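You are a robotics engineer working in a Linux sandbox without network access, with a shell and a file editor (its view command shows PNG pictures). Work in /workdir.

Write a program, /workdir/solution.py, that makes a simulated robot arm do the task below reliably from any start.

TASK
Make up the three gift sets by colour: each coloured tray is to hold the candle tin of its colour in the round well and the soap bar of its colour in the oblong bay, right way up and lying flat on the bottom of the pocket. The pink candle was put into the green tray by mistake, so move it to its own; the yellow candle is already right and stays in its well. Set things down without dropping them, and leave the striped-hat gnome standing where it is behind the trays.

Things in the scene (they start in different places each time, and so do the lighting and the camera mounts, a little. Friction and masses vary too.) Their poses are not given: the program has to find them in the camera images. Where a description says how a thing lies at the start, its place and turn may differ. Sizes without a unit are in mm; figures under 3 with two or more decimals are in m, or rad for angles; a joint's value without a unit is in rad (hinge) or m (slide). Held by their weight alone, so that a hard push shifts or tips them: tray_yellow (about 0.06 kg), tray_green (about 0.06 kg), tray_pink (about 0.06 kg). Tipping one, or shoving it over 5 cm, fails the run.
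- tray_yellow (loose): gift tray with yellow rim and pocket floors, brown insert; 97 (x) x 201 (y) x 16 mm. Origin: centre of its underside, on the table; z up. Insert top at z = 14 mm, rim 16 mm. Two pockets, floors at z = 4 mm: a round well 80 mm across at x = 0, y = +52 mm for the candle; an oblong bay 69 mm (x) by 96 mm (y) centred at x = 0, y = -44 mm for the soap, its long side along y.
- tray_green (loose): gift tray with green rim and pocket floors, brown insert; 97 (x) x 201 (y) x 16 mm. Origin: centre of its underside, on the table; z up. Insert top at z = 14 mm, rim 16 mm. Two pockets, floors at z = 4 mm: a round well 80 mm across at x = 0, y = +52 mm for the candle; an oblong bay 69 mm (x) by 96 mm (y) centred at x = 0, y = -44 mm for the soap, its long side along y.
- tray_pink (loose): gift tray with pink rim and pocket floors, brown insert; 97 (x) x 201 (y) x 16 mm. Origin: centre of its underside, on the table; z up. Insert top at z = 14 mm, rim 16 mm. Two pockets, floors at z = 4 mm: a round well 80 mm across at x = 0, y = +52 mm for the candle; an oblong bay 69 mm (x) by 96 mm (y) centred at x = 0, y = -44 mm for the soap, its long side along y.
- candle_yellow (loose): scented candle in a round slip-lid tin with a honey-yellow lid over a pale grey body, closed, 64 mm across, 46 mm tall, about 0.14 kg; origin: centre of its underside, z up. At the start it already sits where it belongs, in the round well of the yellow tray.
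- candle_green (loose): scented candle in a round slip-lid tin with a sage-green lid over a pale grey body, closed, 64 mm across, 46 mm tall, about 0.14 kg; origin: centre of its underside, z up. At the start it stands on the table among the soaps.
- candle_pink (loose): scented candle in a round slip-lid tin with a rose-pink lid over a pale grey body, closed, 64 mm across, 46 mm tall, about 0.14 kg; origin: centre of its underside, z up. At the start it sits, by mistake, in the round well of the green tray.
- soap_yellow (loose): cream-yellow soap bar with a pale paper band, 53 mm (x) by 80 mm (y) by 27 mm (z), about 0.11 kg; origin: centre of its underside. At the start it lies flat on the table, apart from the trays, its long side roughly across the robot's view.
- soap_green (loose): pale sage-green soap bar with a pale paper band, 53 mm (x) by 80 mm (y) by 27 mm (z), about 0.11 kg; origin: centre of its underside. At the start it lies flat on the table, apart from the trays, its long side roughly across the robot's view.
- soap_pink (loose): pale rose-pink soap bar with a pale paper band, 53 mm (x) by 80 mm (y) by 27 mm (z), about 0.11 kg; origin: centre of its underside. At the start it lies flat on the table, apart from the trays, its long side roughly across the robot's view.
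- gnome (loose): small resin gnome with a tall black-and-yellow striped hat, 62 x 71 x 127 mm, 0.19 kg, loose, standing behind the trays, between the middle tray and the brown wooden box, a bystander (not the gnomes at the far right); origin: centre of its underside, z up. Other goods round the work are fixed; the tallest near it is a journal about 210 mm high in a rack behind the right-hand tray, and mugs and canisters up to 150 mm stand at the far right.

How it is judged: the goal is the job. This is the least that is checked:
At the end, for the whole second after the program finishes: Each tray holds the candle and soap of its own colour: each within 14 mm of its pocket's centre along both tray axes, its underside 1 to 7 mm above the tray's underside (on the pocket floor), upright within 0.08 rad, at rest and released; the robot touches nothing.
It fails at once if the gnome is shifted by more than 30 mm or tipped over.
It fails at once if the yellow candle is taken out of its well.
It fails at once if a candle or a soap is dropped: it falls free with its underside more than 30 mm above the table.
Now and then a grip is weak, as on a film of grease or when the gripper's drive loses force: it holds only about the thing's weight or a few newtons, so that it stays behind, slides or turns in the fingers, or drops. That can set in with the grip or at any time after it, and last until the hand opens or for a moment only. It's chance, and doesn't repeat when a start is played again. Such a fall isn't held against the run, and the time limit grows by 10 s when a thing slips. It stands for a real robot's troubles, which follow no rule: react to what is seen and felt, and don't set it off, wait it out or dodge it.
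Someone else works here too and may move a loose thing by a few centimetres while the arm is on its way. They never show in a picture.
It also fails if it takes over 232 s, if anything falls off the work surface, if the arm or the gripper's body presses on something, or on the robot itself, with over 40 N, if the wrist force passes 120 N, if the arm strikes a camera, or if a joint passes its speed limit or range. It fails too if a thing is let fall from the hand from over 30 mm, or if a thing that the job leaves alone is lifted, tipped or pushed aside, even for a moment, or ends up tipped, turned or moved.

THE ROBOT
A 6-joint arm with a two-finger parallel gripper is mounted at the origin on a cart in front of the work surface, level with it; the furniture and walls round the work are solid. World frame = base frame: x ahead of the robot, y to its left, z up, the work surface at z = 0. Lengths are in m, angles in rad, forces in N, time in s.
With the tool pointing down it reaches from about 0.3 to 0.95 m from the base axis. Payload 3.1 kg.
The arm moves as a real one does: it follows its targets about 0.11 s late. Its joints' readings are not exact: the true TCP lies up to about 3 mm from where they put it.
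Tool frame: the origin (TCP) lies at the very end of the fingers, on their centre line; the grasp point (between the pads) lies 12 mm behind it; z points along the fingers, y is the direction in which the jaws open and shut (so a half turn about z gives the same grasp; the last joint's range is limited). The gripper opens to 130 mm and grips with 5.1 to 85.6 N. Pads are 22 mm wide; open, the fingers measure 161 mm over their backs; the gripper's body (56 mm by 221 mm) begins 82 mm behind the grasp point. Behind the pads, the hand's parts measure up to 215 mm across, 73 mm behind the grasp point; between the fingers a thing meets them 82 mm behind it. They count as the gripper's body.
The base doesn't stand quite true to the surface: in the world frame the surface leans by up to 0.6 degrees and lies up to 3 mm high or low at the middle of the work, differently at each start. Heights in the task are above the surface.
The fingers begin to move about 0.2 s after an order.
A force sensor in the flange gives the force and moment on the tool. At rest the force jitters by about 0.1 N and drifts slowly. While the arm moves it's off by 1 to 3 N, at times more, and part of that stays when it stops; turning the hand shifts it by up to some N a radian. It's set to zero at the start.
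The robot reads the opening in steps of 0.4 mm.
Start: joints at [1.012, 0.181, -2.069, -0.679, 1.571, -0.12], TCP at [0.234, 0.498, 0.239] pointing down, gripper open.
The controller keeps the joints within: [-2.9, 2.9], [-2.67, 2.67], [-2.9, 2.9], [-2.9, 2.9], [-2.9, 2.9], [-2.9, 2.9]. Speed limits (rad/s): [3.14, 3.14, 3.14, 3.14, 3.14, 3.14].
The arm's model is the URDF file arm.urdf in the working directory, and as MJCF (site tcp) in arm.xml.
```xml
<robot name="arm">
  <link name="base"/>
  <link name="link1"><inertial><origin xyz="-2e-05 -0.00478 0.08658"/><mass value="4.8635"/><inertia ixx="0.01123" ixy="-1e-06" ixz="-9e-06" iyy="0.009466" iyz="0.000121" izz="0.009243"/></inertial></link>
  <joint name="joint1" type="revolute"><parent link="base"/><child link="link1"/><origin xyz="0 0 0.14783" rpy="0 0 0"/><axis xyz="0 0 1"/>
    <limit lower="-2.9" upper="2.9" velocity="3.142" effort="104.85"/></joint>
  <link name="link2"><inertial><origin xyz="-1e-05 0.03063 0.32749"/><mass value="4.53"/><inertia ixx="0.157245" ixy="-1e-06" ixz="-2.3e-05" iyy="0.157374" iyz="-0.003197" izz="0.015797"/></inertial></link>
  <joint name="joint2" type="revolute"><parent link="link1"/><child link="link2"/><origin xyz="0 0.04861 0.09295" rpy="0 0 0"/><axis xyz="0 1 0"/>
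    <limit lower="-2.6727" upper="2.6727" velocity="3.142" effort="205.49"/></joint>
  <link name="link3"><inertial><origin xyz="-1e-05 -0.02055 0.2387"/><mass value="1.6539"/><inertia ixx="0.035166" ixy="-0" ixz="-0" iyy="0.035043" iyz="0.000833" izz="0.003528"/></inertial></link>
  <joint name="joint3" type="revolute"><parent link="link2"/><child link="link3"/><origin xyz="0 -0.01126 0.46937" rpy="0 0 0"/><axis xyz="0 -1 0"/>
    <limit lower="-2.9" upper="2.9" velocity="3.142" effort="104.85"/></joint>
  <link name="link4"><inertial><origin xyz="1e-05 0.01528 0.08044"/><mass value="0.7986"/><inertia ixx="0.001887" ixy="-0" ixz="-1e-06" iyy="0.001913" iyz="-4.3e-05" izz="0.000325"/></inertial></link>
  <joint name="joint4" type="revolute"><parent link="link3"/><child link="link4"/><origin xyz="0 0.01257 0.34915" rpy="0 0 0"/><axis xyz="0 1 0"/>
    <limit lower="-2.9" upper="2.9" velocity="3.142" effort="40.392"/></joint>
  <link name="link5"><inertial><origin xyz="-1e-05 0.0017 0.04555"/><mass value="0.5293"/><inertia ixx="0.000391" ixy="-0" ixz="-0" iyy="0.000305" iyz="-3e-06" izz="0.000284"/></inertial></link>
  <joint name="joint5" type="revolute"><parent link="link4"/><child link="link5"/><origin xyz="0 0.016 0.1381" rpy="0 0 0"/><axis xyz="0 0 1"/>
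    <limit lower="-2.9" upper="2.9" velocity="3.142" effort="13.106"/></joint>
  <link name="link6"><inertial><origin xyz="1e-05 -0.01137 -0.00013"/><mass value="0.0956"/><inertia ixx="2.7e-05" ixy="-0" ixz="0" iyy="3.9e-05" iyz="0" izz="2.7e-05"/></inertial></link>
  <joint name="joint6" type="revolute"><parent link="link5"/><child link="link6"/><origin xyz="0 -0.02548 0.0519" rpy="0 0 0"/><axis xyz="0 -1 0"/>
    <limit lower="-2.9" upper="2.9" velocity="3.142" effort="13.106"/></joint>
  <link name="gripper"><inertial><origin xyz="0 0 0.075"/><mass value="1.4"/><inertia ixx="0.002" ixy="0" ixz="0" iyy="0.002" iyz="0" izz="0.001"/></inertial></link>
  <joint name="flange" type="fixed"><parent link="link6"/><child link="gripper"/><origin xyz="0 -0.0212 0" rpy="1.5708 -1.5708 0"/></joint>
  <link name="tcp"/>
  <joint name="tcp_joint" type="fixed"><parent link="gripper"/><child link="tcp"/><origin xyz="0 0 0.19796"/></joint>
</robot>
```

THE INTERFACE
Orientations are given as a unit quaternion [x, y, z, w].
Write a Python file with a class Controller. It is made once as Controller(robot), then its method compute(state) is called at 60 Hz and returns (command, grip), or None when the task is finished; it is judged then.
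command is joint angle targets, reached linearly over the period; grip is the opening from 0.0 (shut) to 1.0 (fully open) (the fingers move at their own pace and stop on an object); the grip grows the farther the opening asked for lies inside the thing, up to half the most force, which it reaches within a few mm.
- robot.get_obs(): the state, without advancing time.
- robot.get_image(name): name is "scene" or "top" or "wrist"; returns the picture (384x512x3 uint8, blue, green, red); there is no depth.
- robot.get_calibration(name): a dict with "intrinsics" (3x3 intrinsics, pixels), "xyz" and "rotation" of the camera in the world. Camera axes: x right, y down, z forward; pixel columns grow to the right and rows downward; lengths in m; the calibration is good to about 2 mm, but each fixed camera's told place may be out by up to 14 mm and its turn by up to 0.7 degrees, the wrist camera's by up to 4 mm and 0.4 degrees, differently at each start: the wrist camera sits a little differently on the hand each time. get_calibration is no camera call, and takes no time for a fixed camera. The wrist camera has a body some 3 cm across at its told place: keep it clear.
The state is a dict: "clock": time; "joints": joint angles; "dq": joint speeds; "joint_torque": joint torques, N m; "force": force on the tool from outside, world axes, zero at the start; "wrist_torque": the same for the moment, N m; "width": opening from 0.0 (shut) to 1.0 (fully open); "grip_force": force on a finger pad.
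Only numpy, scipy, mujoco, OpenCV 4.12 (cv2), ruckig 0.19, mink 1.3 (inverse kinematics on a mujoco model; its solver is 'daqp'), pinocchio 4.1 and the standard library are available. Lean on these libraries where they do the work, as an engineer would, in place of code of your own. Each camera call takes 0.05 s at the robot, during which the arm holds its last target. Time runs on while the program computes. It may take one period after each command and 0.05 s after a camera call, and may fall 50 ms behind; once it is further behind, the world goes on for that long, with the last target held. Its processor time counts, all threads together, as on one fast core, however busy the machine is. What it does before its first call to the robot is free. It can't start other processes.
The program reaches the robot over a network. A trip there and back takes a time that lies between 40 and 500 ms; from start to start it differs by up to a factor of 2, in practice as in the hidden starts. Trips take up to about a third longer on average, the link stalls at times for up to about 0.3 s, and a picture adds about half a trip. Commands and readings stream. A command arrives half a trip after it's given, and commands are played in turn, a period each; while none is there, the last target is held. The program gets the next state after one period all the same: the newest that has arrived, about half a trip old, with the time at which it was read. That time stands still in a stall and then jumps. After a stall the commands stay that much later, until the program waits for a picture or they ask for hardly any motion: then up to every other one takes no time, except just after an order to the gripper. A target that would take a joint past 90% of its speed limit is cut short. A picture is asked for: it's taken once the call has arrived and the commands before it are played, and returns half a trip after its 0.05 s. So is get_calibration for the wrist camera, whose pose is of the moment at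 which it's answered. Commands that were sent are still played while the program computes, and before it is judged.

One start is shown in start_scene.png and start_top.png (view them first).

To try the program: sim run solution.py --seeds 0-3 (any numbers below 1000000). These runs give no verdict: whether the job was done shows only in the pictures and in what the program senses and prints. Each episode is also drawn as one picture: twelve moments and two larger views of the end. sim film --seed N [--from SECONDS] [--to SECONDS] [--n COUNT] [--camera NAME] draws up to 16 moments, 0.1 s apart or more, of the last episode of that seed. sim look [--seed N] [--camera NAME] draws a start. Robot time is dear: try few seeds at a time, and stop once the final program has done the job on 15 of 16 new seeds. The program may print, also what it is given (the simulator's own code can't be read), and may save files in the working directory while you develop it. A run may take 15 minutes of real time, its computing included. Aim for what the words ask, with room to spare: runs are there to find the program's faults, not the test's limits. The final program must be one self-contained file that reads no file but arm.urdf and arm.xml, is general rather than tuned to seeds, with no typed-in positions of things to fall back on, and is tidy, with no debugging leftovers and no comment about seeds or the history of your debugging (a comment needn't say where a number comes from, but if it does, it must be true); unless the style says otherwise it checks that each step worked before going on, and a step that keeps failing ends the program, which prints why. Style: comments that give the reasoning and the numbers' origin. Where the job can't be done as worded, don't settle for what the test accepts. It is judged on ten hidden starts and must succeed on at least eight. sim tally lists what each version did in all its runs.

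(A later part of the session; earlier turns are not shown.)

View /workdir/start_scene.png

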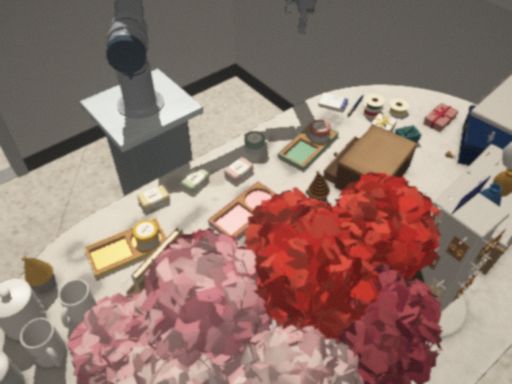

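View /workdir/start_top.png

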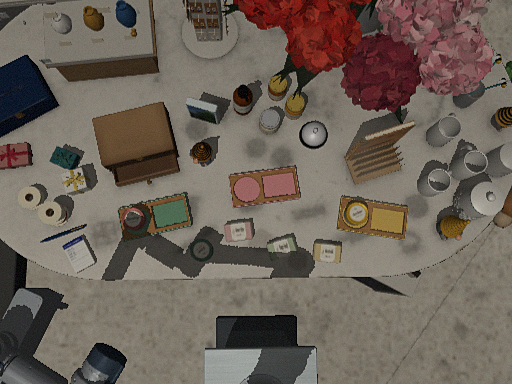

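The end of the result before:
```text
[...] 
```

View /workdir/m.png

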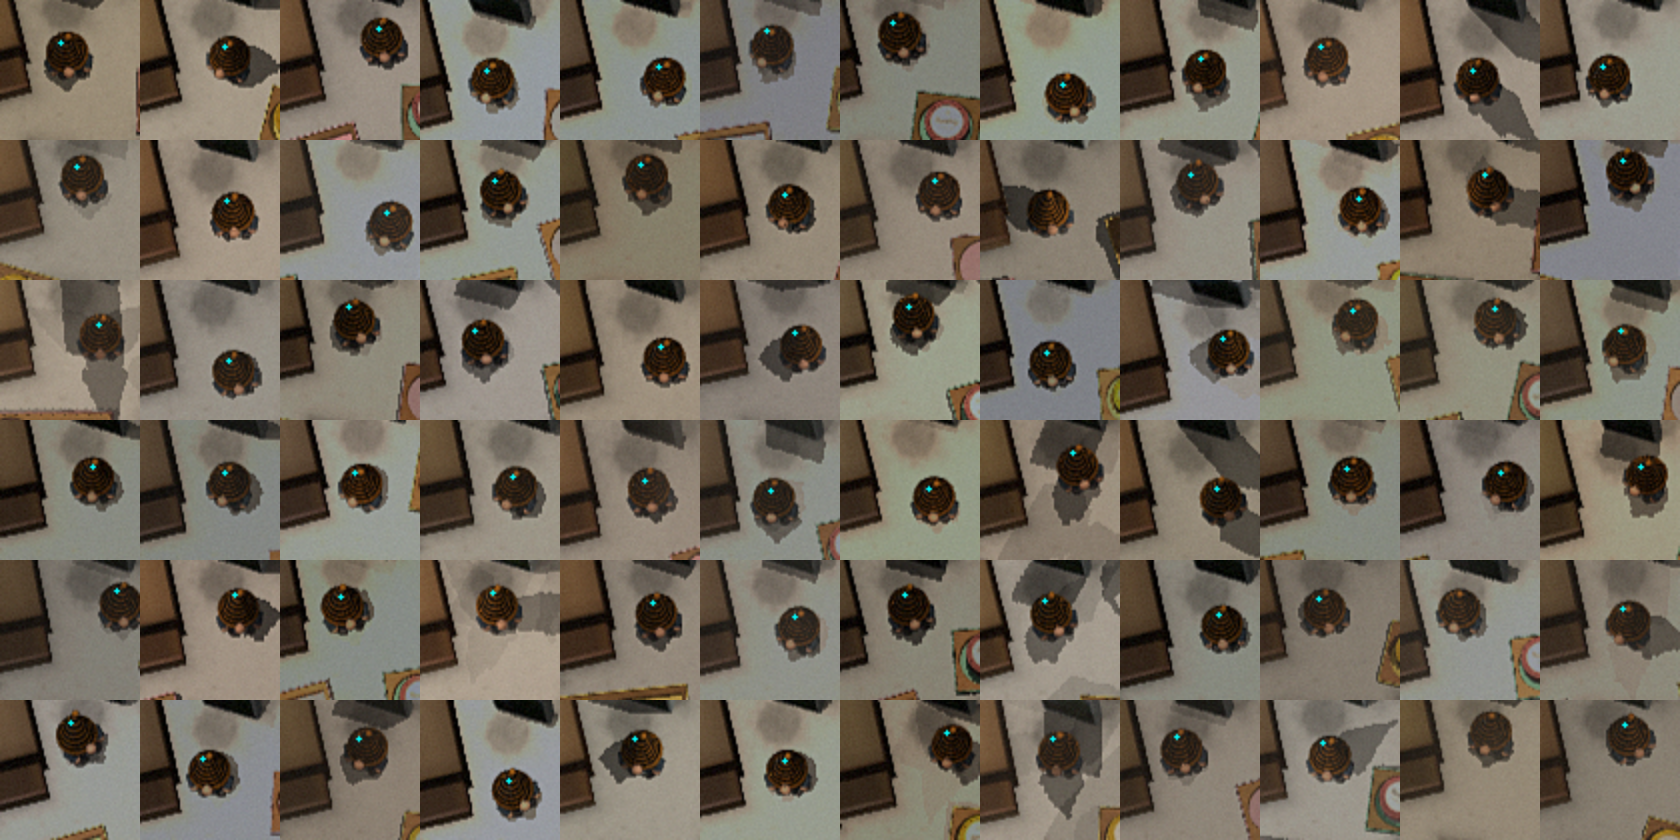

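```bash
cd /workdir; cat > solution.py <<'E'
"""Make up three gift sets: each tray gets the candle and the soap of its colour.

The top camera finds the trays, the candles and the gnome. It is too coarse (3 mm a
pixel) for pale soaps on a pale table and for pockets with 8 mm of play, so the wrist
camera does the rest, by fitting the things' known edges to its pictures. Every grasp
and set-down is aimed from pictures taken right over the spot, the last one a few mm
short of contact. That takes out the arm's own error and catches things that have been
moved meanwhile or have slipped in the fingers.

Lengths are in m, except that edge models are typed in mm. A thing's pose is
(x, y, z, yaw, roll, pitch); the hand always points down, at (x, y, z, yaw).
"""
import itertools
from dataclasses import dataclass

import cv2
import mink
import mujoco
import numpy as np
import ruckig
from scipy.optimize import linear_sum_assignment
from scipy.spatial.transform import Rotation

cv2.setNumThreads(1)  # all threads' time is charged, so more of them gain nothing

MM = 0.001
PERIOD = 1 / 60
COLOURS = ("pink", "yellow", "green")  # from the most red to the most green

# The hand and the trays, from the task's description.
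FULL_OPENING = 0.130
BODY_HALF = np.array([0.028, 0.1105])  # the gripper's body seen from above
FLOOR, RIM = 0.004, 0.016
# Measured in wrist pictures: a fingertip's thickness, pad included.
FINGER = 0.010

# Heights over the surface. The tallest loose thing in the way is a candle in its
# well, 50 mm, and the tallest fixed one the journal, 210 mm.
CARRY = 0.064   # underside of a carried thing: 14 mm to spare, and little to fall
HOVER = 0.095   # empty fingertips in transit; the hand's body clears 150 mm mugs
SURVEY = 0.300  # fingertips; the camera then takes in about 0.7 m of table
READY = 0.007   # the gap left for the last picture, over a thing's top or a tray's rim

# Speeds in m/s. Readings come up to 0.6 s after the order that caused them, so
# only CREEP is slow enough to stop on a touch within a few mm.
FREE, LADEN, CAREFUL, CREEP = 0.35, 0.22, 0.03, 0.005
TURN_RATE = 1.3    # rad/s; with the base's 0.9 rad/s, joint 6 stays under its limit
WRIST_RANGE = 2.4  # |joint 6|; nearer half a turn the camera comes under the forearm
BUMP = 8.0         # N: well over the 1 to 3 N by which the sensor is off in motion
TOUCH = 2.5        # N: at creeping speed; about twice a thing's weight
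SQUEEZE = 0.010    # asked for inside a thing: "a few mm" give the full grip

AIMED = 0.003  # an aim that a new picture changes by less than this is confirmed
TRIES = 4


class Slip(Exception):
    """One try at moving a thing went wrong; another may work."""


class GiveUp(Exception):
    """The job can't be finished."""


# ---------------------------------------------------------------- geometry

def turn(yaw):
    c, s = np.cos(yaw), np.sin(yaw)
    return np.array([[c, -s, 0], [s, c, 0], [0, 0, 1]])


def pointing_down(yaw):
    """Tool axes: x, the camera's side of the hand, lies at this yaw."""
    return turn(yaw) * [1, -1, -1]


def wrap(angle, period):
    return (angle + period / 2) % period - period / 2


def to_world(pose, points):
    return points @ (turn(pose[3]) @ cv2.Rodrigues(np.array([pose[4], pose[5], 0.0]))[0]).T + pose[:3]


def to_plan(pose, points):
    """x and y of world points along the axes of a thing or of the hand."""
    return (np.asarray(points)[..., :2] - pose[:2]) @ turn(pose[3])[:2, :2]


def box_distance(points, half):
    beyond = np.abs(points) - half
    return np.linalg.norm(np.maximum(beyond, 0), axis=-1) + np.minimum(beyond.max(-1), 0)


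def grid(*axes):
    return np.array(list(itertools.product(*axes)), float)


# An edge model is an array of rows (point, tangent). These three take mm.

def line(start, end, step=2.5):
    start, span = np.array(start), np.subtract(end, start)
    length = np.linalg.norm(span)
    n = round(length / step)
    points = start + np.outer((np.arange(n) + 0.5) / n, span)
    return np.hstack([points * MM, np.tile(span / length, (n, 1))])


def oblong(wide, long, z, y=0, corner=0):
    a, b, c = wide / 2, long / 2, corner
    return np.vstack([line((a, y - b + c, z), (a, y + b - c, z)),
                      line((a - c, y + b, z), (c - a, y + b, z)),
                      line((-a, y + b - c, z), (-a, y - b + c, z)),
                      line((c - a, y - b, z), (a - c, y - b, z))])


def circle(across, z, y=0):
    angle = np.linspace(0, 2 * np.pi, round(np.pi * across / 2.5), endpoint=False)
    c, s, zero = np.cos(angle), np.sin(angle), np.zeros_like(angle)
    points = np.c_[across / 2 * c, y + across / 2 * s, zero + z]
    return np.c_[points * MM, -s, c, zero]


@dataclass(eq=False)
class Shape:
    name: str
    size: np.ndarray
    yaws: np.ndarray    # turns to try in a search, as far as its symmetry tells them apart
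    pitch: float        # cell size of a search
    outline: np.ndarray  # the edges that a search goes by
    paint: np.ndarray   # points that show its colour
    detail: np.ndarray  # further edges for the fine fit
    feet: np.ndarray    # lower edges of pocket walls, seen only where the wall faces the camera
    good_fit: float     # least share of its edges that must be found
    pocket: tuple = None      # where it belongs, in the tray's frame
    grip_height: float = None  # fingertips over its underside

    def edges(self, eye):
        inward = np.cross([0, 0, 1], self.feet[:, 3:])
        facing = np.sum(inward * (eye - self.feet[:, :3]), axis=1) > 0
        return np.vstack([self.outline, self.detail, self.feet[facing]])

    def hull(self, margin):
        wide, long, high = self.size / MM + 2 * margin / MM
        rings = [circle(wide, z) if self is CANDLE else oblong(wide, long, z)
                 for z in (0, high - margin / MM)]
        return np.vstack(rings)[:, :3]


# Overall sizes are the task's. Measured in wrist pictures: the tray's 2.5 mm rim,
# the soap's 3.5 mm chamfer and 45.5 x 42 mm label, the candle's 46 mm label and
# rounded lid edge. In those pictures true fits found over 0.8 of the edges.
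NO_EDGES = np.empty((0, 6))
TRAY = Shape(
    "tray", np.array([97, 201, 16]) * MM, np.radians(np.arange(0, 360, 4)), 0.004,
    outline=np.vstack([oblong(92, 196, 16), oblong(69, 96, 14, -44), circle(80, 14, 52)]),
    paint=oblong(40, 60, 4, -44)[:, :3],
    detail=oblong(97, 201, 16),
    feet=np.vstack([oblong(69, 96, 4, -44), circle(80, 4, 52)]),
    good_fit=0.65)
SOAP = Shape(
    "soap", np.array([53, 80, 27]) * MM, np.radians(np.arange(0, 180, 6)), 0.002,
    outline=np.vstack([oblong(53, 80, 23.5, corner=4), oblong(45.5, 42, 27)]),
    paint=np.vstack([grid(range(-24, 25, 2), (-y, y), [z])
                     for y, z in ((26, 27), (30, 27), (34, 27), (37.5, 26), (39, 24.5))]) * MM,
    detail=np.vstack([line((-22, y, 27), (22, y, 27)) for y in (-36.5, 36.5)]),
    feet=NO_EDGES, good_fit=0.72, pocket=(0, -0.044, FLOOR),
    # The fingers don't fit into the 8 mm round a soap: this stops them 4 mm over the insert.
    grip_height=0.014)
CANDLE = Shape(
    "candle", np.array([64, 64, 46]) * MM, np.zeros(1), 0.002,
    outline=np.vstack([circle(64, 44.5), circle(46, 46)]),
    paint=circle(55, 46)[:, :3],
    detail=NO_EDGES, feet=NO_EDGES, good_fit=0.75, pocket=(0, 0.052, FLOOR),
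    # Nearly the whole pad (24 mm: twice the grasp point's depth) is on the tin.
    grip_height=0.024)


@dataclass(eq=False)
class Thing:
    shape: Shape
    colour: str
    pose: np.ndarray

    def __str__(self):
        return f"{self.colour} {self.shape.name}"

    def distance(self, points):
        """Distance of points from its footprint; negative inside."""
        local = to_plan(self.pose, points)
        if self.shape is CANDLE:
            return np.linalg.norm(local, axis=-1) - CANDLE.size[0] / 2
        return box_distance(local, self.shape.size[:2] / 2)

    def underside(self):
        """Height of its lowest point, which is off centre if it is tilted."""
        return to_world(self.pose, self.shape.hull(0))[:, 2].min()


# ---------------------------------------------------------------- vision

def sample(image, uv):
    uv = np.asarray(uv, np.float32)
    values = cv2.remap(image, uv.reshape(-1, uv.shape[-2], 2), None, cv2.INTER_LINEAR,
                       borderMode=cv2.BORDER_REPLICATE)
    return values.reshape(uv.shape[:-1] + image.shape[2:])


class View:
    """A picture with its camera. It works on log intensities, in which an edge is
    as strong in shadow as in light."""

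    def __init__(self, image, intrinsics, rotation, eye):
        self.image, self.intrinsics, self.rotation, self.eye = image, intrinsics, rotation, eye
        # The blur and the offset keep sensor noise in dark parts from passing for edges.
        self.log = np.log(cv2.GaussianBlur(image.astype(np.float32), (0, 0), 0.6) + 20)
        self.clear = np.zeros(image.shape[:2], np.float32)  # 1 where nothing is in the way
        self.clear[3:-3, 3:-3] = 1

    def project(self, points):
        rays = (points - self.eye) @ self.rotation @ self.intrinsics.T
        return rays[..., :2] / np.maximum(rays[..., 2:], 0.01)

    def hide(self, points):
        cv2.fillConvexPoly(self.clear, cv2.convexHull(self.project(points).astype(np.int32)), 0)

    def share_seen(self, shape, pose):
        return sample(self.clear, self.project(to_world(pose, shape.outline[:, :3]))).mean()

    def plan(self, image, z, low, high, pitch):
        """The image laid out on the plane at height z; columns are x, rows y."""
        rays = np.c_[[pitch, 0, 0], [0, pitch, 0], np.r_[low, z] - self.eye]
        return cv2.warpPerspective(image, self.intrinsics @ self.rotation.T @ rays,
                                   tuple(np.ceil((high - low) / pitch).astype(int)),
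                                   flags=cv2.INTER_LINEAR | cv2.WARP_INVERSE_MAP,
                                   borderMode=cv2.BORDER_REPLICATE)

    def search(self, shape, centre, reach, count, yaws):
        """Rough poses within reach of centre, the likeliest first.

        It compares edge directions only (as doubled angles, so without sign), because
        a thing may be lighter or darker than its background, and by any amount."""
        pitch, top = shape.pitch, centre[2] + shape.size[2]
        half = int(np.linalg.norm(shape.outline[:, :2], axis=1).max() / pitch) + 3
        low, high = centre[:2] - reach - half * pitch, centre[:2] + reach + half * pitch
        plan = self.plan(self.log, top, low, high, pitch)
        gx, gy = (cv2.Sobel(plan, cv2.CV_32F, *d, scale=1 / 8) for d in ((1, 0), (0, 1)))
        # A slope of 3% a cell counts half; anything much steeper counts as one.
        weight = self.plan(self.clear, top, low, high, pitch) / ((gx * gx + gy * gy).sum(2) + 0.03 ** 2)
        fields = [cv2.GaussianBlur(f.sum(2) * weight, (0, 0), 0.6)
                  for f in (gx * gx - gy * gy, 2 * gx * gy)]
        scores = []
        for yaw in yaws:
            cells = np.round((shape.outline[:, :3] @ turn(yaw).T) / pitch).astype(int) + half
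            normals = np.arctan2(shape.outline[:, 4], shape.outline[:, 3]) + yaw + np.pi / 2
            score = 0
            for field, wave in zip(fields, (np.cos, np.sin)):
                template = np.zeros((2 * half + 1, 2 * half + 1), np.float32)
                np.add.at(template, (cells[:, 1], cells[:, 0]), wave(2 * normals))
                score = score + cv2.matchTemplate(field, template, cv2.TM_CCORR)
            scores.append(score)
        best, best_yaw = np.max(scores, axis=0), np.argmax(scores, axis=0)
        poses = []
        for _ in range(count):
            u, v = cv2.minMaxLoc(best)[3]
            xy = low + (np.array([u, v]) + half) * pitch
            poses.append(np.r_[xy, centre[2], yaws[best_yaw[v, u]], 0, 0])
            cv2.circle(best, (u, v), half // 3, -1e6, -1)
        return poses

    def fit(self, edges, start, z_doubt, tilt_doubt=0.0):
        """Pull an edge model onto the picture; return its pose and the share of it found.

        Each model point is drawn to the edges along its normal, within a window that
        narrows from 2.5 to 0.8 pixels, so that shadows and print lose their pull."""
        pose = np.array(start, float)
        doubt = np.array([0.05, 0.05, z_doubt, 0.3, tilt_doubt, tilt_doubt])
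        prior = np.diag(1 / np.maximum(doubt, 1e-5) ** 2)
        steps = np.arange(-7, 7.1, 0.5)

        def pixels(at, along=0.0):
            return self.project(to_world(at, edges[:, :3] + along * edges[:, 3:]))

        for windows in ((2.5, 2, 1.5, 1.5), (1.2, 1, 0.8, 0.8, 0.8)):
            uv = pixels(pose)
            normal = (pixels(pose, MM) - uv) @ [[0, 1], [-1, 0]]
            normal /= np.linalg.norm(normal, axis=1, keepdims=True) + 1e-12
            jacobian = np.array([np.sum((pixels(pose + d) - uv) * normal, axis=1)
                                 for d in 1e-5 * np.eye(6)]).T / 1e-5
            seen = sample(self.clear, uv) > 0.99
            profile = sample(self.log, uv[:, None] + steps[:, None] * normal[:, None])
            slope = np.linalg.norm(profile[:, 2:] - profile[:, :-2], axis=2)
            a, b, c = slope[:, :-2], slope[:, 1:-1], slope[:, 2:]
            # Peaks of the slope, placed by a parabola; 4% a pixel counts as half an edge.
            place = steps[2:-2] + 0.25 * np.clip((a - c) / np.minimum(a - 2 * b + c, -1e-6), -2, 2)
            strength = ((b >= a) & (b > c) & seen[:, None]) * b ** 4 / (b ** 4 + 0.04 ** 4)
            shift = np.zeros(6)
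            for window in windows:
                w = strength * np.exp(-0.5 * ((place - (jacobian @ shift)[:, None]) / window) ** 2)
                w /= w.sum(1, keepdims=True) + 0.2  # a point with no edge near has no say
                shift = np.linalg.solve(jacobian.T * w.sum(1) @ jacobian + prior,
                                        jacobian.T @ (w * place).sum(1) + prior @ (start - pose))
            pose += shift
        found = (strength * (np.abs(place - (jacobian @ shift)[:, None]) < 1)).max(1)
        return pose, found.sum() / max(seen.sum(), 0.4 * len(seen))

    def refine(self, shape, start, z_doubt, tilt_doubt=0.0):
        eye = (self.eye - start[:3]) @ turn(start[3])
        return self.fit(shape.edges(eye), start, z_doubt, tilt_doubt)

    def find_all(self, shape, centre, reach, count, z_doubt):
        """(pose, quality) of the good fits, the best first."""
        fits = [self.refine(shape, pose, z_doubt)
                for pose in self.search(shape, centre, reach, count, shape.yaws)]
        return sorted((f for f in fits if f[1] > shape.good_fit), key=lambda f: -f[1])

    def redness(self, shape, pose):
        """log(red / green) of the darker third of its paint: the rest may be overexposed."""
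        uv = self.project(to_world(pose, shape.paint))
        colours = sample(self.image, uv)[sample(self.clear, uv) > 0.99].astype(float)
        darker = colours[np.argsort(colours.sum(1))[:len(colours) // 3 + 1]]
        _, green, red = darker.mean(0)
        return np.log(red / green)

    def dark_round_things(self, low, high):
        """Centres of things that look like the gnome: a dark disc about 60 mm across
        at half its height, with light table round it. A bottle may pass too, which
        does no harm, as they are only kept clear of."""
        centres = grid(*(np.arange(a, b, 0.004) for a, b in zip(low, high)), [0.06])
        blue = cv2.GaussianBlur(self.log[..., 0], (0, 0), 1)

        def ring(across):
            return sample(blue, self.project(centres[:, None] + circle(across, 0)[::3, :3]))

        contrast = (np.percentile(ring(90), 20, axis=1)
                    - np.percentile(np.hstack([ring(20), ring(44)]), 85, axis=1))
        found = []
        while contrast.max() > 0.35:  # the gnome gave 0.57 to 1.55 in sample pictures
            found.append(centres[contrast.argmax(), :2])
            contrast[np.linalg.norm(centres[:, :2] - found[-1], axis=1) < 0.06] = 0
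        return found


def fingertip_offset(view, opening):
    """Where a view in the tool's frame puts the TCP, which is the error of the camera's
    told place, or None if the fingers don't stand out from their background."""
    back = (opening / 2 + FINGER) / MM
    # The outline nearest the camera: each tip's end, and its back along the pad.
    edges = np.vstack([edge for side in (1, -1) for edge in (
        line((11, side * (back - 6.5), 0), (11, side * (back - 0.5), 0), 0.7),
        line((11, side * back, -1), (11, side * back, -21), 1.5))])
    # The pad's edges lie close by and can catch the fit, so start it all over the 4 mm of doubt.
    fits = [view.fit(edges, np.r_[start * MM, 0, 0, 0], 0.005)
            for start in grid(*[(-3, 0, 3)] * 3)]
    good = [pose[:3] for pose, quality in fits if quality > 0.96]
    return np.median(good, axis=0) if good else None


def name_by_colour(shape, sightings):
    """Things from three (pose, redness). Ranking them needs no white balance."""
    if len(sightings) < len(COLOURS):
        raise GiveUp(f"found only {len(sightings)} of the three {shape.name}s")
    ranked = sorted(sightings, key=lambda s: -s[1])
    return [Thing(shape, colour, pose) for colour, (pose, _) in zip(COLOURS, ranked)]


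# ---------------------------------------------------------------- arm

class Arm:
    """Motion and sensing. Methods that take time are generators of (joints, grip)."""

    def __init__(self, robot):
        model = mujoco.MjModel.from_xml_path("arm.xml")
        self.robot = robot
        self.planned, self.measured = mink.Configuration(model), mink.Configuration(model)
        self.task = mink.FrameTask("tcp", "site", position_cost=1.0, orientation_cost=1.0)
        self.limits = [mink.ConfigurationLimit(model)]

        self.state = robot.get_obs()
        self.planned.update(np.array(self.state["joints"]))
        rotation, position = self.tool()
        self.at = np.r_[position, np.arctan2(rotation[1, 0], rotation[0, 0])]  # as ordered
        self.opening = FULL_OPENING

        # The mount doesn't change, so asking once saves a round trip for every picture.
        told = robot.get_calibration("wrist")
        self.intrinsics = np.array(told["intrinsics"])
        self.camera_rotation = rotation.T @ Rotation.from_quat(told["rotation"]).as_matrix()
        self.camera_position = rotation.T @ (told["xyz"] - position)

    def tool(self):
        self.measured.update(np.array(self.state["joints"]))
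        frame = self.measured.get_transform_frame_to_world("tcp", "site")
        return frame.rotation().as_matrix(), frame.translation()

    @property
    def width(self):
        return self.state["width"] * FULL_OPENING

    def command(self):
        return self.planned.q.copy(), float(np.clip(self.opening / FULL_OPENING, 0, 1))

    def step_to(self, at):
        self.at = np.array(at)
        self.task.set_target(mink.SE3.from_rotation_and_translation(
            mink.SO3.from_matrix(pointing_down(at[3])), self.at[:3]))
        # A period's step is so small that one Newton step leaves no error to speak of.
        velocity = mink.solve_ik(self.planned, [self.task], PERIOD, "daqp", 1e-9, limits=self.limits)
        self.planned.integrate_inplace(velocity, PERIOD)
        return self.command()

    def move(self, goal, speed, stop=None):
        """Go in a straight line; brake and return False as soon as stop() is true."""
        span = np.subtract(goal, self.at)
        length = np.linalg.norm(span[:3])
        if length < 1e-5 and abs(span[3]) < 1e-4:
            return True
        # Plan the fraction of the way, so that place and turn keep in step.
        # Full speed is reached in about 0.3 s: under 1.2 m/s^2, easy on a held thing.
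        rate = 1 / max(length / speed, abs(span[3]) / TURN_RATE)
        start, planner = self.at.copy(), ruckig.Ruckig(1, PERIOD)
        wish, now = ruckig.InputParameter(1), ruckig.OutputParameter(1)
        wish.current_position, wish.target_position = [0.0], [1.0]
        wish.max_velocity, wish.max_acceleration, wish.max_jerk = [rate], [3.3 * rate], [30 * rate]
        completed = True
        while True:
            result = planner.update(wish, now)
            now.pass_to_input(wish)
            yield self.step_to(start + span * now.new_position[0])
            if completed and stop and stop():
                completed = False
                wish.control_interface = ruckig.ControlInterface.Velocity
            elif result != ruckig.Result.Working:
                return completed

    def move_z(self, z, speed, stop=None):
        return (yield from self.move(np.r_[self.at[:2], z, self.at[3]], speed, stop))

    def hold(self, seconds, until=None):
        """Stay put; return True as soon as until() is."""
        for _ in range(round(seconds / PERIOD)):
            if until and until():
                return True
            yield self.command()
        return False

    def settle(self, stop=None):
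        """Wait for the delayed readings to show the arm at its target; False on stop()."""
        def there():
            return (np.abs(self.state["joints"] - self.planned.q).max() < 0.001
                    and np.abs(self.state["dq"]).max() < 0.01)
        yield from self.hold(1.5, lambda: there() or (stop and stop()))
        return not (stop and stop())

    def press_guard(self, limit):
        """A test for the upward force having risen by limit from now. The sensor's
        zero wanders with every turn of the hand, so only changes mean anything."""
        rest = self.state["force"][2]
        return lambda: self.state["force"][2] - rest > limit

    def lower(self, z, speed, limit):
        """Go down to z; if something pushes back, return to where it did and say False."""
        pressed = self.press_guard(limit)
        felt_at = []

        def stop():
            if not felt_at and pressed():
                felt_at.append(self.tool()[1][2])
            return bool(felt_at)

        if (yield from self.move_z(z, speed, stop)) and (yield from self.settle(stop)):
            return True
        yield from self.move_z(max(felt_at[0], self.at[2]), CAREFUL)
        return False

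    def top_view(self):
        told = self.robot.get_calibration("top")
        return View(self.robot.get_image("top"), np.array(told["intrinsics"]),
                    Rotation.from_quat(told["rotation"]).as_matrix(), np.array(told["xyz"]))

    def photograph(self):
        """A wrist picture from a standstill, and the tool's pose for it."""
        yield from self.hold(0.25)  # the picture waits for the commands, not for the arm's 0.11 s lag
        image = self.robot.get_image("wrist")
        self.state = self.robot.get_obs()
        return image, *self.tool(), self.width

    def wrist_view(self, image, rotation, position, width):
        view = View(image, self.intrinsics, rotation @ self.camera_rotation,
                    position + rotation @ self.camera_position)
        # Blank out the hand: boxes in the tool's frame that cover it in wrist pictures.
        view.hide(grid((-0.028, 0.028), (-0.11, 0.11), (-0.10, -0.12)) @ rotation.T + position)
        for side in (1, -1):
            finger = side * (width / 2 + np.array([-0.001, 0.017]))
            carrier = side * np.array([width / 2 - 0.005, 0.11])
            for box in (grid((-0.012, 0.012), finger, (0.001, -0.1)),
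                        grid((-0.018, 0.018), carrier, (-0.084, -0.1))):
                view.hide(box @ rotation.T + position)
        return view

    def look(self):
        return self.wrist_view(*(yield from self.photograph()))


# ---------------------------------------------------------------- the job

@dataclass
class Grasp:
    yaw: float
    width: float   # of the thing between the pads
    margin: float  # from each open pad to the thing
    z: float       # of the fingertips


class Controller:
    def __init__(self, robot):
        self.arm = Arm(robot)
        self.trays, self.goods = [], []
        self.bystanders = []        # xy of the gnome and its like
        self.lean = np.zeros(3)     # the surface: z = lean . (x, y, 1)
        self.held = None
        self.script = self.run()

    def compute(self, state):
        self.arm.state = state
        return next(self.script, None)

    def run(self):
        try:
            yield from self.survey()
            for _ in range(TRIES):
                while item := self.next_item():
                    yield from self.deliver(item)
                yield from self.inspect()
                if all(self.seated(item) for item in self.goods):
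                    print("All three gift sets are made up.")
                    return
            raise GiveUp("things keep being found out of their pockets")
        except GiveUp as reason:
            print(f"Stopped: {reason}.")
            yield from self.rise()

    # ------------------------------------------------------------ what is where

    def surface(self, xy):
        return self.lean @ [xy[0], xy[1], 1]

    def tray_of(self, item):
        return next(tray for tray in self.trays if tray.colour == item.colour)

    def pocket(self, item):
        return to_world(self.tray_of(item).pose, np.array(item.shape.pocket))

    def in_pocket(self, item, tray):
        """Whether its footprint is inside the pocket, and so must rest on the floor.
        The pockets leave 8 mm all round; 1.5 mm more allows for the pictures."""
        off = to_plan(tray.pose, item.pose) - item.shape.pocket[:2]
        if item.shape is CANDLE:
            return np.linalg.norm(off) < 0.0095
        half = np.abs(turn(item.pose[3] - tray.pose[3])[:2, :2]) @ SOAP.size[:2] / 2
        return np.all(np.abs(off) + half < SOAP.size[:2] / 2 + 0.0095)

    def seated(self, item):
        # Caught on a pocket's edge, 10 mm up, a thing would lean by 0.12 rad or more.
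        return self.in_pocket(item, self.tray_of(item)) and np.hypot(*item.pose[4:]) < 0.1

    def next_item(self):
        """A misplaced thing whose pocket is free. Candles go first: fingers round
        one would come down on a soap in the bay, but not the other way round."""
        waiting = [item for item in self.goods if not self.seated(item)]
        for item in waiting:
            if item.shape is CANDLE and item.colour == "yellow":
                raise GiveUp("the yellow candle, which is to be left alone, is not seen in its well")
            if all(other.distance(self.pocket(item)) > item.shape.size[0] / 2
                   for other in self.goods if other is not item):
                return item
        if waiting:
            raise GiveUp(f"the pocket for the {waiting[0]} is blocked")
        return None

    def survey_photos(self):
        """Pictures from over each tray in turn, which take in the table before them too."""
        arm = self.arm
        x = np.mean([tray.pose[0] for tray in self.trays]) - 0.02
        ys = sorted((tray.pose[1] for tray in self.trays), reverse=arm.at[1] > 0)
        yield from arm.move_z(max(arm.at[2], SURVEY - 0.07), FREE)  # over the journal first
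        arm.opening = FULL_OPENING
        photos = []
        for y in ys:
            yield from arm.move([x, 0.85 * y, SURVEY, 0], FREE)
            photos.append((yield from arm.photograph()))
        return photos

    def survey(self):
        arm = self.arm
        top = arm.top_view()
        # The table ahead of the robot, as far as the arm reaches when pointing down.
        middle, reach = np.array([0.6, 0, 0]), np.array([0.3, 0.6])
        self.trays, candles = (
            name_by_colour(shape, [(pose, top.redness(shape, pose))
                                   for pose, _ in top.find_all(shape, middle, reach, 6, 0)[:3]])
            for shape in (TRAY, CANDLE))
        from_top = np.array([tray.pose[:2] for tray in self.trays])

        photos = yield from self.survey_photos()
        self.correct_camera(photos)
        views = [arm.wrist_view(*photo) for photo in photos]
        self.track_all(views, self.trays)
        self.goods = candles + name_by_colour(SOAP, self.find_soaps(views))
        self.measure_surface()
        self.track_all(views, candles)

        # The gnome stands behind the trays, between the middle one and the left. The
        # trays show how far the top camera's calibration is out.
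        error = np.mean(from_top - [tray.pose[:2] for tray in self.trays], axis=0)
        _, centre, left = sorted(from_top, key=lambda xy: xy[1])
        self.bystanders = [xy - error for xy in top.dark_round_things(
            centre - [0.05, 0], [centre[0] + 0.22, left[1] + 0.05])]
        if not self.bystanders:
            raise GiveUp("the gnome can't be seen, so the hand can't be kept clear of it")

    def correct_camera(self, photos):
        """Take the error out of the wrist camera's told place, using the fingertips.
        Its 0.4 degrees of turn are then under 1 mm for anything near them."""
        arm = self.arm
        offsets = [fingertip_offset(View(image, arm.intrinsics, arm.camera_rotation,
                                         arm.camera_position), width)
                   for image, _, _, width in photos]
        offsets = [offset for offset in offsets if offset is not None]
        if offsets:
            arm.camera_position -= np.median(offsets, axis=0)
        else:
            print("The fingertips weren't made out; going by the camera's told place.")

    def find_soaps(self, views):
        """(pose, redness) of the three best soap-like things on the open table."""
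        fits = [(quality * view.share_seen(SOAP, pose), pose, view) for view in views
                for pose, quality in view.find_all(
                    SOAP, np.r_[view.eye[:2] - [0.13, 0], 0], np.array([0.17, 0.28]), 8, 0.005)
                if all(tray.distance(pose) > 0.015 for tray in self.trays)]
        soaps = []
        for _, pose, view in sorted(fits, key=lambda fit: -fit[0]):
            if all(np.linalg.norm(pose[:2] - other[:2]) > 0.04 for other, _ in soaps):
                soaps.append((pose, view.redness(SOAP, pose)))
        return soaps[:3]

    def measure_surface(self):
        """A plane through the trays and soaps, whose heights follow from their size
        in the pictures. The ridge term holds it level where they say little."""
        points = np.array([thing.pose[:3] for thing in self.trays + self.goods
                           if thing.shape is not CANDLE])
        design = np.c_[points[:, :2], np.ones(len(points))]
        # About 1 mm of scatter against a lean of about 5 mm a metre.
        ridge = np.diag([0.2, 0.2, 0]) ** 2
        self.lean = np.linalg.solve(design.T @ design + ridge, design.T @ points[:, 2])

    def resting_height(self, shape, pose):
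        in_tray = shape is not TRAY and any(tray.distance(pose) < 0 for tray in self.trays)
        return self.surface(pose) + (FLOOR if in_tray else 0)

    def track(self, view, thing, reach=0.07):
        """Update a standing thing's pose from a view; False if it isn't found there."""
        shape = thing.shape
        yaws = shape.yaws
        if shape is TRAY:  # a nudge doesn't turn it end for end
            yaws = yaws[np.abs(wrap(yaws - thing.pose[3], 2 * np.pi)) < 0.6]
        others = [other for other in self.goods if other.shape is shape and other is not thing]
        starts = [thing.pose.copy()] + view.search(shape, thing.pose[:3], reach, 3 + int(reach / 0.04), yaws)
        starts = [start for start in starts if all(other.distance(start) > 0 for other in others)]
        # A lid is too small to give its height by its size.
        z_doubt = 0 if shape is CANDLE else 0.003
        fits = []
        for start in starts:
            start[2], start[4:] = self.resting_height(shape, start), 0
            fits.append(view.refine(shape, start, z_doubt))
        if shape is not TRAY and max((quality for _, quality in fits), default=1) < shape.good_fit + 0.05:
            # After a slip it may lean on a tray's edge or lie on top of something.
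            fits += [self.fit_leaning(view, shape, start, (0.005, 0.014)) for start in starts]
        fits = [fit for fit in fits if fit[1] > shape.good_fit]
        if fits:
            # Between near equals, prefer the one that hasn't moved.
            thing.pose = max(fits, key=lambda f: f[1] - np.linalg.norm(f[0][:2] - thing.pose[:2]) / 2)[0]
        return bool(fits)

    @staticmethod
    def fit_leaning(view, shape, start, lifts):
        """The best fit from a spread of tilts and heights, each with its top where
        start has it in the picture. So much freedom finds a few edges by chance,
        for which the quality is marked down."""
        top = np.array([0, 0, shape.size[2]])
        seen_top = to_world(start, top)
        ray = (view.eye - seen_top) / (view.eye - seen_top)[2]
        fits = []
        for lift, roll, pitch in grid(lifts, (-0.2, 0, 0.2), (-0.2, 0, 0.2)):
            pose = np.r_[0, 0, 0, start[3], roll, pitch]
            pose[:3] = seen_top + lift * ray - to_world(pose, top)
            fits.append(view.refine(shape, pose, 0.005, 0.1))
        pose, quality = max(fits, key=lambda fit: fit[1])
        return pose, quality - 0.05

    def track_all(self, views, things):
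        for thing in things:
            by_cover = sorted(views, key=lambda view: -view.share_seen(thing.shape, thing.pose))
            if not any(self.track(view, thing) for view in by_cover):
                raise GiveUp(f"the wrist camera can't find the {thing}")

    def track_neighbours(self, view, item):
        """Keep up with whatever near item is in plain view, as it may have been moved."""
        for thing in self.trays + self.goods:
            if (thing is not item and thing is not self.held and thing.distance(item.pose) < 0.12
                    and view.share_seen(thing.shape, thing.pose) > 0.7):
                self.track(view, thing)

    def relocate(self, item):
        """Find a thing that has got away: from over where it was, then from the survey's places."""
        arm = self.arm
        yield from self.rise()
        arm.opening = FULL_OPENING
        # Looking from the robot's side keeps the camera away from the journal.
        yield from arm.move(np.r_[item.pose[:2] - [0.03, 0], 0.2, 0], FREE)
        view = yield from arm.look()
        item.pose[2] = self.surface(item.pose)
        self.track_neighbours(view, item)
        if self.track(view, item, 0.16):
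            return
        for photo in (yield from self.survey_photos()):
            view = arm.wrist_view(*photo)
            item.pose[:2] = view.eye[:2] - [0.1, 0]
            if self.track(view, item, 0.25):
                return
        raise GiveUp(f"the {item} can't be found right way up; it may have tipped over")

    def inspect(self):
        """See again that every thing is in its pocket."""
        views = []
        for photo in (yield from self.survey_photos()):
            views.append(self.arm.wrist_view(*photo))
        self.track_all(views, self.trays + self.goods)

    # ------------------------------------------------------------ choosing how to hold

    def hand_yaws(self, xy, base, step):
        """The yaws base + k * step that joint 6 can take at xy. With the hand pointing
        down, joint 6 is joint 1 less the yaw; the arm's links lie 66 mm to its left."""
        joint1 = np.arctan2(xy[1], xy[0]) - np.arcsin(0.066 / np.linalg.norm(xy[:2]))
        yaws = joint1 + wrap(base + np.arange(0, 2 * np.pi - 1e-6, step) - joint1, 2 * np.pi)
        return [(yaw, abs(yaw - joint1)) for yaw in yaws if abs(yaw - joint1) < WRIST_RANGE]

    def crowding(self, item, xy, grasp):
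        """How much room the hand lacks with this grasp at xy, in m; 0 if it has enough."""
        hand = np.r_[xy[:2], grasp.z, grasp.yaw]
        reach = grasp.width / 2 + grasp.margin + np.array([0, FINGER])
        fingers = grid((-0.011, 0, 0.011), np.r_[reach, -reach], [0]) @ turn(grasp.yaw).T + hand[:3]
        lack = 0.0
        for other in self.trays + self.goods:
            if other is not item and other.pose[2] + other.shape.size[2] > grasp.z - 0.001:
                # Above the pads a finger is 5.5 mm thicker, which only a candle is tall enough to meet.
                wanted = 0.010 if other.shape is CANDLE else 0.005
                lack += max(0, wanted - other.distance(fingers).min())
        # The hand's body is 85 mm or more over the fingertips, level with the top 25 mm
        # of the gnome's hat. 30 mm covers that tip and the doubt about its place.
        for bystander in self.bystanders:
            lack += max(0, 0.03 - box_distance(to_plan(hand, bystander), BODY_HALF))
        return lack

    def grasp_options(self, item, pose, width, margins, heights):
        """(cost, grasp) for every way to have the pads on a thing lying at pose."""
        if item.shape is CANDLE:
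            yaws = self.hand_yaws(pose, 0, np.pi / 12)
        else:
            yaws = self.hand_yaws(pose, pose[3] + (np.pi / 2 if width == SOAP.size[0] else 0), np.pi)
        for (yaw, twist), margin, z in itertools.product(yaws, margins, heights):
            grasp = Grasp(yaw, width, margin, z)
            # Room matters most. After that: a deep grip, a wide opening, a straight
            # wrist (which also keeps the camera short of the journal), little turning.
            yield (self.crowding(item, pose, grasp) + (z - heights[0]) + 0.2 * (margins[0] - margin)
                   + 0.5 * MM * (twist + 0.8 * abs(yaw - self.arm.at[3]))), grasp

    def choose_release(self, item, width):
        pocket = np.r_[self.pocket(item), self.tray_of(item).pose[3]]
        options = self.grasp_options(item, pocket, width, [0.004], [pocket[2] + item.shape.grip_height])
        return min(options, key=lambda option: option[0])

    def choose_grasp(self, item):
        z = item.pose[2] + item.shape.grip_height
        heights = [z, max(z, self.surface(item.pose) + RIM + 0.003)]  # the second clears a tray
        options = []
        for width in set(item.shape.size[:2]):
            # A soap is held by its ends only for good reason: a finger is then next to the candle.
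            extra = self.choose_release(item, width)[0] + 0.2 * (width - item.shape.size[0])
            options += [(cost + extra, grasp) for cost, grasp in
                        self.grasp_options(item, item.pose, width, [0.011, 0.007, 0.004], heights)]
        return min(options, key=lambda option: option[0])[1]

    # ------------------------------------------------------------ moving one thing

    def deliver(self, item):
        for _ in range(TRIES):
            try:
                grasp = yield from self.pick(item)
                yield from self.place(item, grasp)
                return
            except Slip as trouble:
                print(f"{self.arm.state['clock']:.0f} s, {item}: {trouble}.")
                self.held = None
                yield from self.relocate(item)
                if self.seated(item):
                    return
        raise GiveUp(f"{TRIES} tries at moving the {item} failed")

    def rise(self):
        arm = self.arm
        yield from arm.move_z(max(arm.at[2], self.surface(arm.at) + HOVER), LADEN)

    def aim_error(self, goal):
        """How far the hand is from goal; a turn counts by what it does at a soap's end."""
        miss = goal - self.arm.at
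        return np.linalg.norm(miss[:2]) + 0.04 * abs(miss[3])

    def pick(self, item):
        arm = self.arm
        grasp = yield from self.approach(item)
        yield from arm.move(np.r_[item.pose[:2], arm.at[2], grasp.yaw], CAREFUL)
        if not (yield from arm.lower(grasp.z, CAREFUL, BUMP)):
            raise Slip("the fingers came down on something")

        arm.opening = grasp.width - SQUEEZE
        self.held = item
        gripped = yield from arm.hold(1.8, lambda: arm.state["grip_force"] > 25)  # of about 43 N
        if not gripped or abs(arm.width - grasp.width) > 0.004:
            trouble = f"poor grip, {arm.state['grip_force']:.0f} N at {arm.width / MM:.0f} mm"
            yield from self.release(grasp.width, grasp.margin)
            raise Slip(trouble)
        return grasp

    def approach(self, item):
        """Bring the open fingers to just over the thing, until a picture from there agrees."""
        arm = self.arm
        yield from self.rise()
        grasp, near = self.choose_grasp(item), False
        for _ in range(2 * TRIES):
            arm.opening = grasp.width + 2 * grasp.margin
            height = (item.pose[2] + item.shape.size[2] + READY if near
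                      else self.surface(item.pose) + HOVER)
            if near:
                yield from arm.move(np.r_[item.pose[:2], arm.at[2], grasp.yaw], LADEN)
                yield from arm.move_z(height, LADEN / 2)
            else:
                yield from self.rise()
                yield from arm.move(np.r_[item.pose[:2], height, grasp.yaw], FREE)
            view = yield from arm.look()
            if not self.track(view, item):
                raise Slip("it is not where it was")
            self.track_neighbours(view, item)
            grasp = self.choose_grasp(item)
            error = self.aim_error(np.r_[item.pose[:3], grasp.yaw])
            if near and error < AIMED:
                arm.opening = grasp.width + 2 * grasp.margin
                yield from arm.hold(1, lambda: abs(arm.width - arm.opening) < 0.002)
                return grasp
            near = error < (0.008 if near else 0.03)
        raise Slip("the pictures don't agree on where it is")

    def carry(self, goal, speed, width):
        """Move with a thing in the hand. If it goes, the fingers close up by SQUEEZE."""
        arm = self.arm
        if not (yield from arm.move(goal, speed, lambda: arm.width < width - SQUEEZE / 2)):
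            self.held.pose[:2] = arm.tool()[1][:2]
            yield from arm.hold(0.2)
            raise Slip("it slipped out of the fingers")

    def see_in_hand(self, view, item):
        """Update the held thing's pose, which may have slid or turned between the pads."""
        shape = item.shape
        pose, quality = view.refine(shape, item.pose, 0.002, 0.02)
        if quality < shape.good_fit + 0.05:
            pose, quality = self.fit_leaning(view, shape, item.pose, (-0.010, -0.005, 0))
        if quality > shape.good_fit:
            item.pose = pose
        view.hide(to_world(item.pose, shape.hull(0.002)))

    def place(self, item, grasp):
        arm, tray = self.arm, self.tray_of(item)

        def bring(goal, speed):
            """Carry it, and keep its pose up with the hand's."""
            before = arm.at.copy()
            yield from self.carry(goal, speed, grasp.width)
            swing = arm.at[3] - before[3]
            item.pose[:3] = arm.at[:3] + turn(swing) @ (item.pose[:3] - before[:3])
            item.pose[3] += swing

        def lift_to(level, speed):
            yield from bring(arm.at + [0, 0, level - item.underside(), 0], speed)

        def over_pocket():
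            """The hand's pose, at its present height, that centres the thing on its pocket."""
            yaw = self.choose_release(item, grasp.width)[1].yaw
            if item.shape is SOAP:
                yaw += wrap(tray.pose[3] - item.pose[3] - yaw + arm.at[3], np.pi)
            offset = turn(yaw - arm.at[3]) @ (item.pose[:3] - arm.at[:3])
            return np.r_[(self.pocket(item) - offset)[:2], arm.at[2], yaw]

        level, near = max(self.surface(item.pose), self.surface(tray.pose)) + CARRY, False
        for _ in range(2 * TRIES):
            if not near:
                yield from lift_to(level, LADEN / 2)
            yield from bring(over_pocket(), LADEN)
            if near:
                yield from lift_to(tray.pose[2] + RIM + READY, LADEN / 2)
            view = yield from arm.look()
            if arm.width < grasp.width - SQUEEZE / 2:
                raise Slip("it slipped out of the fingers")
            self.see_in_hand(view, item)
            self.track_neighbours(view, item)
            found = self.track(view, tray)
            error = self.aim_error(over_pocket())
            if found and near and error < AIMED:
                break
            near = found and error < (0.008 if near else 0.03)
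        else:
            raise GiveUp(f"the {tray} can't be made out; still holding the {item}")

        yield from bring(over_pocket(), CAREFUL)
        yield from self.set_down(item, grasp)

    def set_down(self, item, grasp):
        """Lower it until the pocket's floor is felt, let go, and see that it is seated."""
        arm = self.arm
        # The pictures give the floor to about 2 mm: creep from 3 mm above it to 3 mm below.
        landing = arm.at[2] + self.pocket(item)[2] - item.underside()
        if (yield from arm.lower(landing + 0.003, CAREFUL, BUMP)):
            yield from arm.lower(landing - 0.003, CREEP, TOUCH)
        item.pose[2] = self.pocket(item)[2]
        yield from self.release(grasp.width, 0.004)

        yield from self.rise()
        view = yield from arm.look()
        self.track(view, self.tray_of(item))
        if not (self.track(view, item) and self.seated(item)):
            raise Slip("it is not seen lying in its pocket")

    def release(self, width, margin):
        arm = self.arm
        arm.opening = width + 2 * margin
        if not (yield from arm.hold(2, lambda: arm.width > arm.opening - 0.002)):
            print("The fingers have not opened all the way.")
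        self.held = None
E
cat > dev/wrap.py <<'E'


# ---- development recorder (not part of the solution)
import pickle, time, os
np.set_printoptions(precision=1,suppress=True,linewidth=200)
_C=Controller; U=np.array([1e3,1e3,1e3,57.3,57.3,57.3]); REC=dict(photos=[],log=[],fits=[])
def P(*a): print(f"[{CUR.arm.state['clock']:.1f}]",*a)
_ph=Arm.photograph
def photograph(s):
    r=yield from _ph(s); REC['photos'].append((s.state['clock'],r,s.intrinsics,s.camera_rotation,s.camera_position.copy())); return r
Arm.photograph=photograph
_tv=Arm.top_view
def top_view(s):
    v=_tv(s); REC['top']=(v.image,v.intrinsics,v.rotation,v.eye); return v
Arm.top_view=top_view
_nb=name_by_colour
def name_by_colour(shape,s):
    P(shape.name,[(p[:3]*1e3,round(float(r),3)) for p,r in s]); return _nb(shape,s)
_lo=Arm.lower
def lower(s,z,speed,limit):
    r=yield from _lo(s,z,speed,limit)
    if not r or speed<.01: P(f'lower to {z*1e3:.1f} v{speed} reached={r} at {s.at[2]*1e3:.1f}')
    return r
Arm.lower=lower
class Controller(_C):
    def __init__(s,r):
        global CUR; CUR=s; super().__init__(r)
    def compute(s,st):
        try: out=super().compute(st)
        except Exception:
            import traceback; traceback.print_exc(file=__import__('sys').stdout); out=None
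        REC['log'].append([st['clock'],*s.arm.at,*s.arm.tool()[1],*st['force'],st['width']*130,st['grip_force'],s.arm.opening*1e3])
        if out is None:
            for i in s.goods:
                t=s.tray_of(i); P('final',i,(to_plan(t.pose,i.pose)-i.shape.pocket[:2])*1e3,round((i.pose[2]-t.pose[2])*1e3,1),round(wrap(i.pose[3]-t.pose[3],np.pi)*57.3,1) if i.shape is SOAP else '')
            n=f'dev/data/run_{int(time.time()*100)%10**8}.pkl'; pickle.dump(REC,open(n,'wb')); print(n)
        return out
    def correct_camera(s,ph):
        a=s.arm.camera_position.copy(); super().correct_camera(ph); P('cam',a*1e3,(s.arm.camera_position-a)*1e3)
    def survey(s):
        yield from super().survey(); P('lean',s.lean*1e3,'by',np.array(s.bystanders)*1e3)
    def track(s,v,t,reach=.07):
        a=t.pose.copy(); r=super().track(v,t,reach); q=v.refine(t.shape,t.pose,0)[1]
        REC['fits'].append((len(REC['photos'])-1,t.shape.name,t.colour,t.pose.copy(),r,q,v.share_seen(t.shape,t.pose)))
        d=(t.pose-a)*U; d[3]=wrap(d[3],180)
        if VERB or not r or (np.abs(d[:2]).max()>6 and s.bystanders) or abs(d[4:]).max()>1: P('  track',t,r,f'q={q:.2f} seen={v.share_seen(t.shape,t.pose):.2f}',d,f'dz={(t.pose[2]-s.resting_height(t.shape,t.pose))*1e3:.1f}')
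        return r
    def see_in_hand(s,v,t):
        a=t.pose.copy(); c=v.clear.copy(); super().see_in_hand(v,t); c,v.clear=v.clear,c; q=v.refine(t.shape,t.pose,0)[1]; v.clear=c
        REC['fits'].append((len(REC['photos'])-1,t.shape.name,t.colour,t.pose.copy(),True,q,-1))
        if VERB or np.abs((t.pose-a)*U).max()>2.5 or q<.8: P('  inhand',f'q={q:.2f}',(t.pose-a)*U)
    def pick(s,t):
        g=yield from super().pick(t); P('picked',t,f"yaw {g.yaw*57.3:.0f} w {s.arm.width*1e3:.1f} m {g.margin*1e3:.0f} h {(g.z-t.pose[2])*1e3:.1f} crowd {s.crowding(t,t.pose,g)*1e3:.1f}"); return g
E
cat > dev/go.sh <<'E'
#!/bin/bash
cd /workdir; (cat solution.py dev/wrap.py; echo "VERB=${2:-0}") > dev/rec.py; sim run dev/rec.py --seeds $1
E
chmod +x dev/go.sh
python - <<'E'
import numpy as np,mujoco
from types import SimpleNamespace as N
import solution as S
class R:
    def get_obs(s): return dict(joints=np.array([1.012, 0.181, -2.069, -0.679, 1.571, -0.12]))
    def get_calibration(s,n): return dict(intrinsics=np.eye(3),rotation=[0,0,0,1],xyz=np.zeros(3))
import time
a=S.Arm(R())
for g in ([.5,.3,.3,0],[.45,-.4,.02,1.2],[.68,0,.02,-1.5],[.68,0,.021,-1.5]):
    t=time.process_time(); q=np.array([c[0] for c in a.move(g,.35)]); a.state['joints']=q[-1]
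    print(len(q),(time.process_time()-t)/len(q),np.abs(np.diff(q,axis=0)).max(0)*60,a.tool()[1],q[-1], np.arctan2(g[1],g[0])-np.arcsin(.066/np.hypot(g[0],g[1])))
E
```

```text
83 0.0001973951686746985 [6.40821249e-01 1.57978724e-01 3.59183594e-01 2.35003267e-01
 1.12795954e-06 6.02707976e-01] [0.5 0.3 0.3] [ 0.42712569  0.16795591 -1.87534687 -0.47250493  1.57079298  0.42712202] 0.4269873379842749
155 0.00017238969032258084 [6.84387500e-01 4.89625649e-01 6.30377950e-01 5.24958940e-01
 4.11029971e-06 1.24025242e+00] [ 0.45 -0.4   0.02] [-0.83634956  0.70598167 -2.13332962 -1.26851824  1.57079798 -2.03635324] -0.8364831122816081
150 0.00017056615333333359 [3.78090722e-01 9.56911345e-02 3.07369448e-01 2.12074676e-01
 6.13241178e-06 1.67809072e+00] [6.80000000e-01 2.19208649e-13 2.00000000e-02] [-0.09709362  0.77560393 -1.89584733 -1.10065131  1.57079571  1.40290271] -0.09721186225075966
9 0.00021382900000002338 [2.51548782e-12 2.73228124e-02 2.14108829e-03 2.94639006e-02
 9.85878046e-13 2.51798582e-12] [6.80000000e-01 7.63710607e-13 2.10000000e-02] [-0.09709362  0.77360076 -1.89569047 -1.09849128  1.57079571  1.40290271] -0.09721186225075966
```

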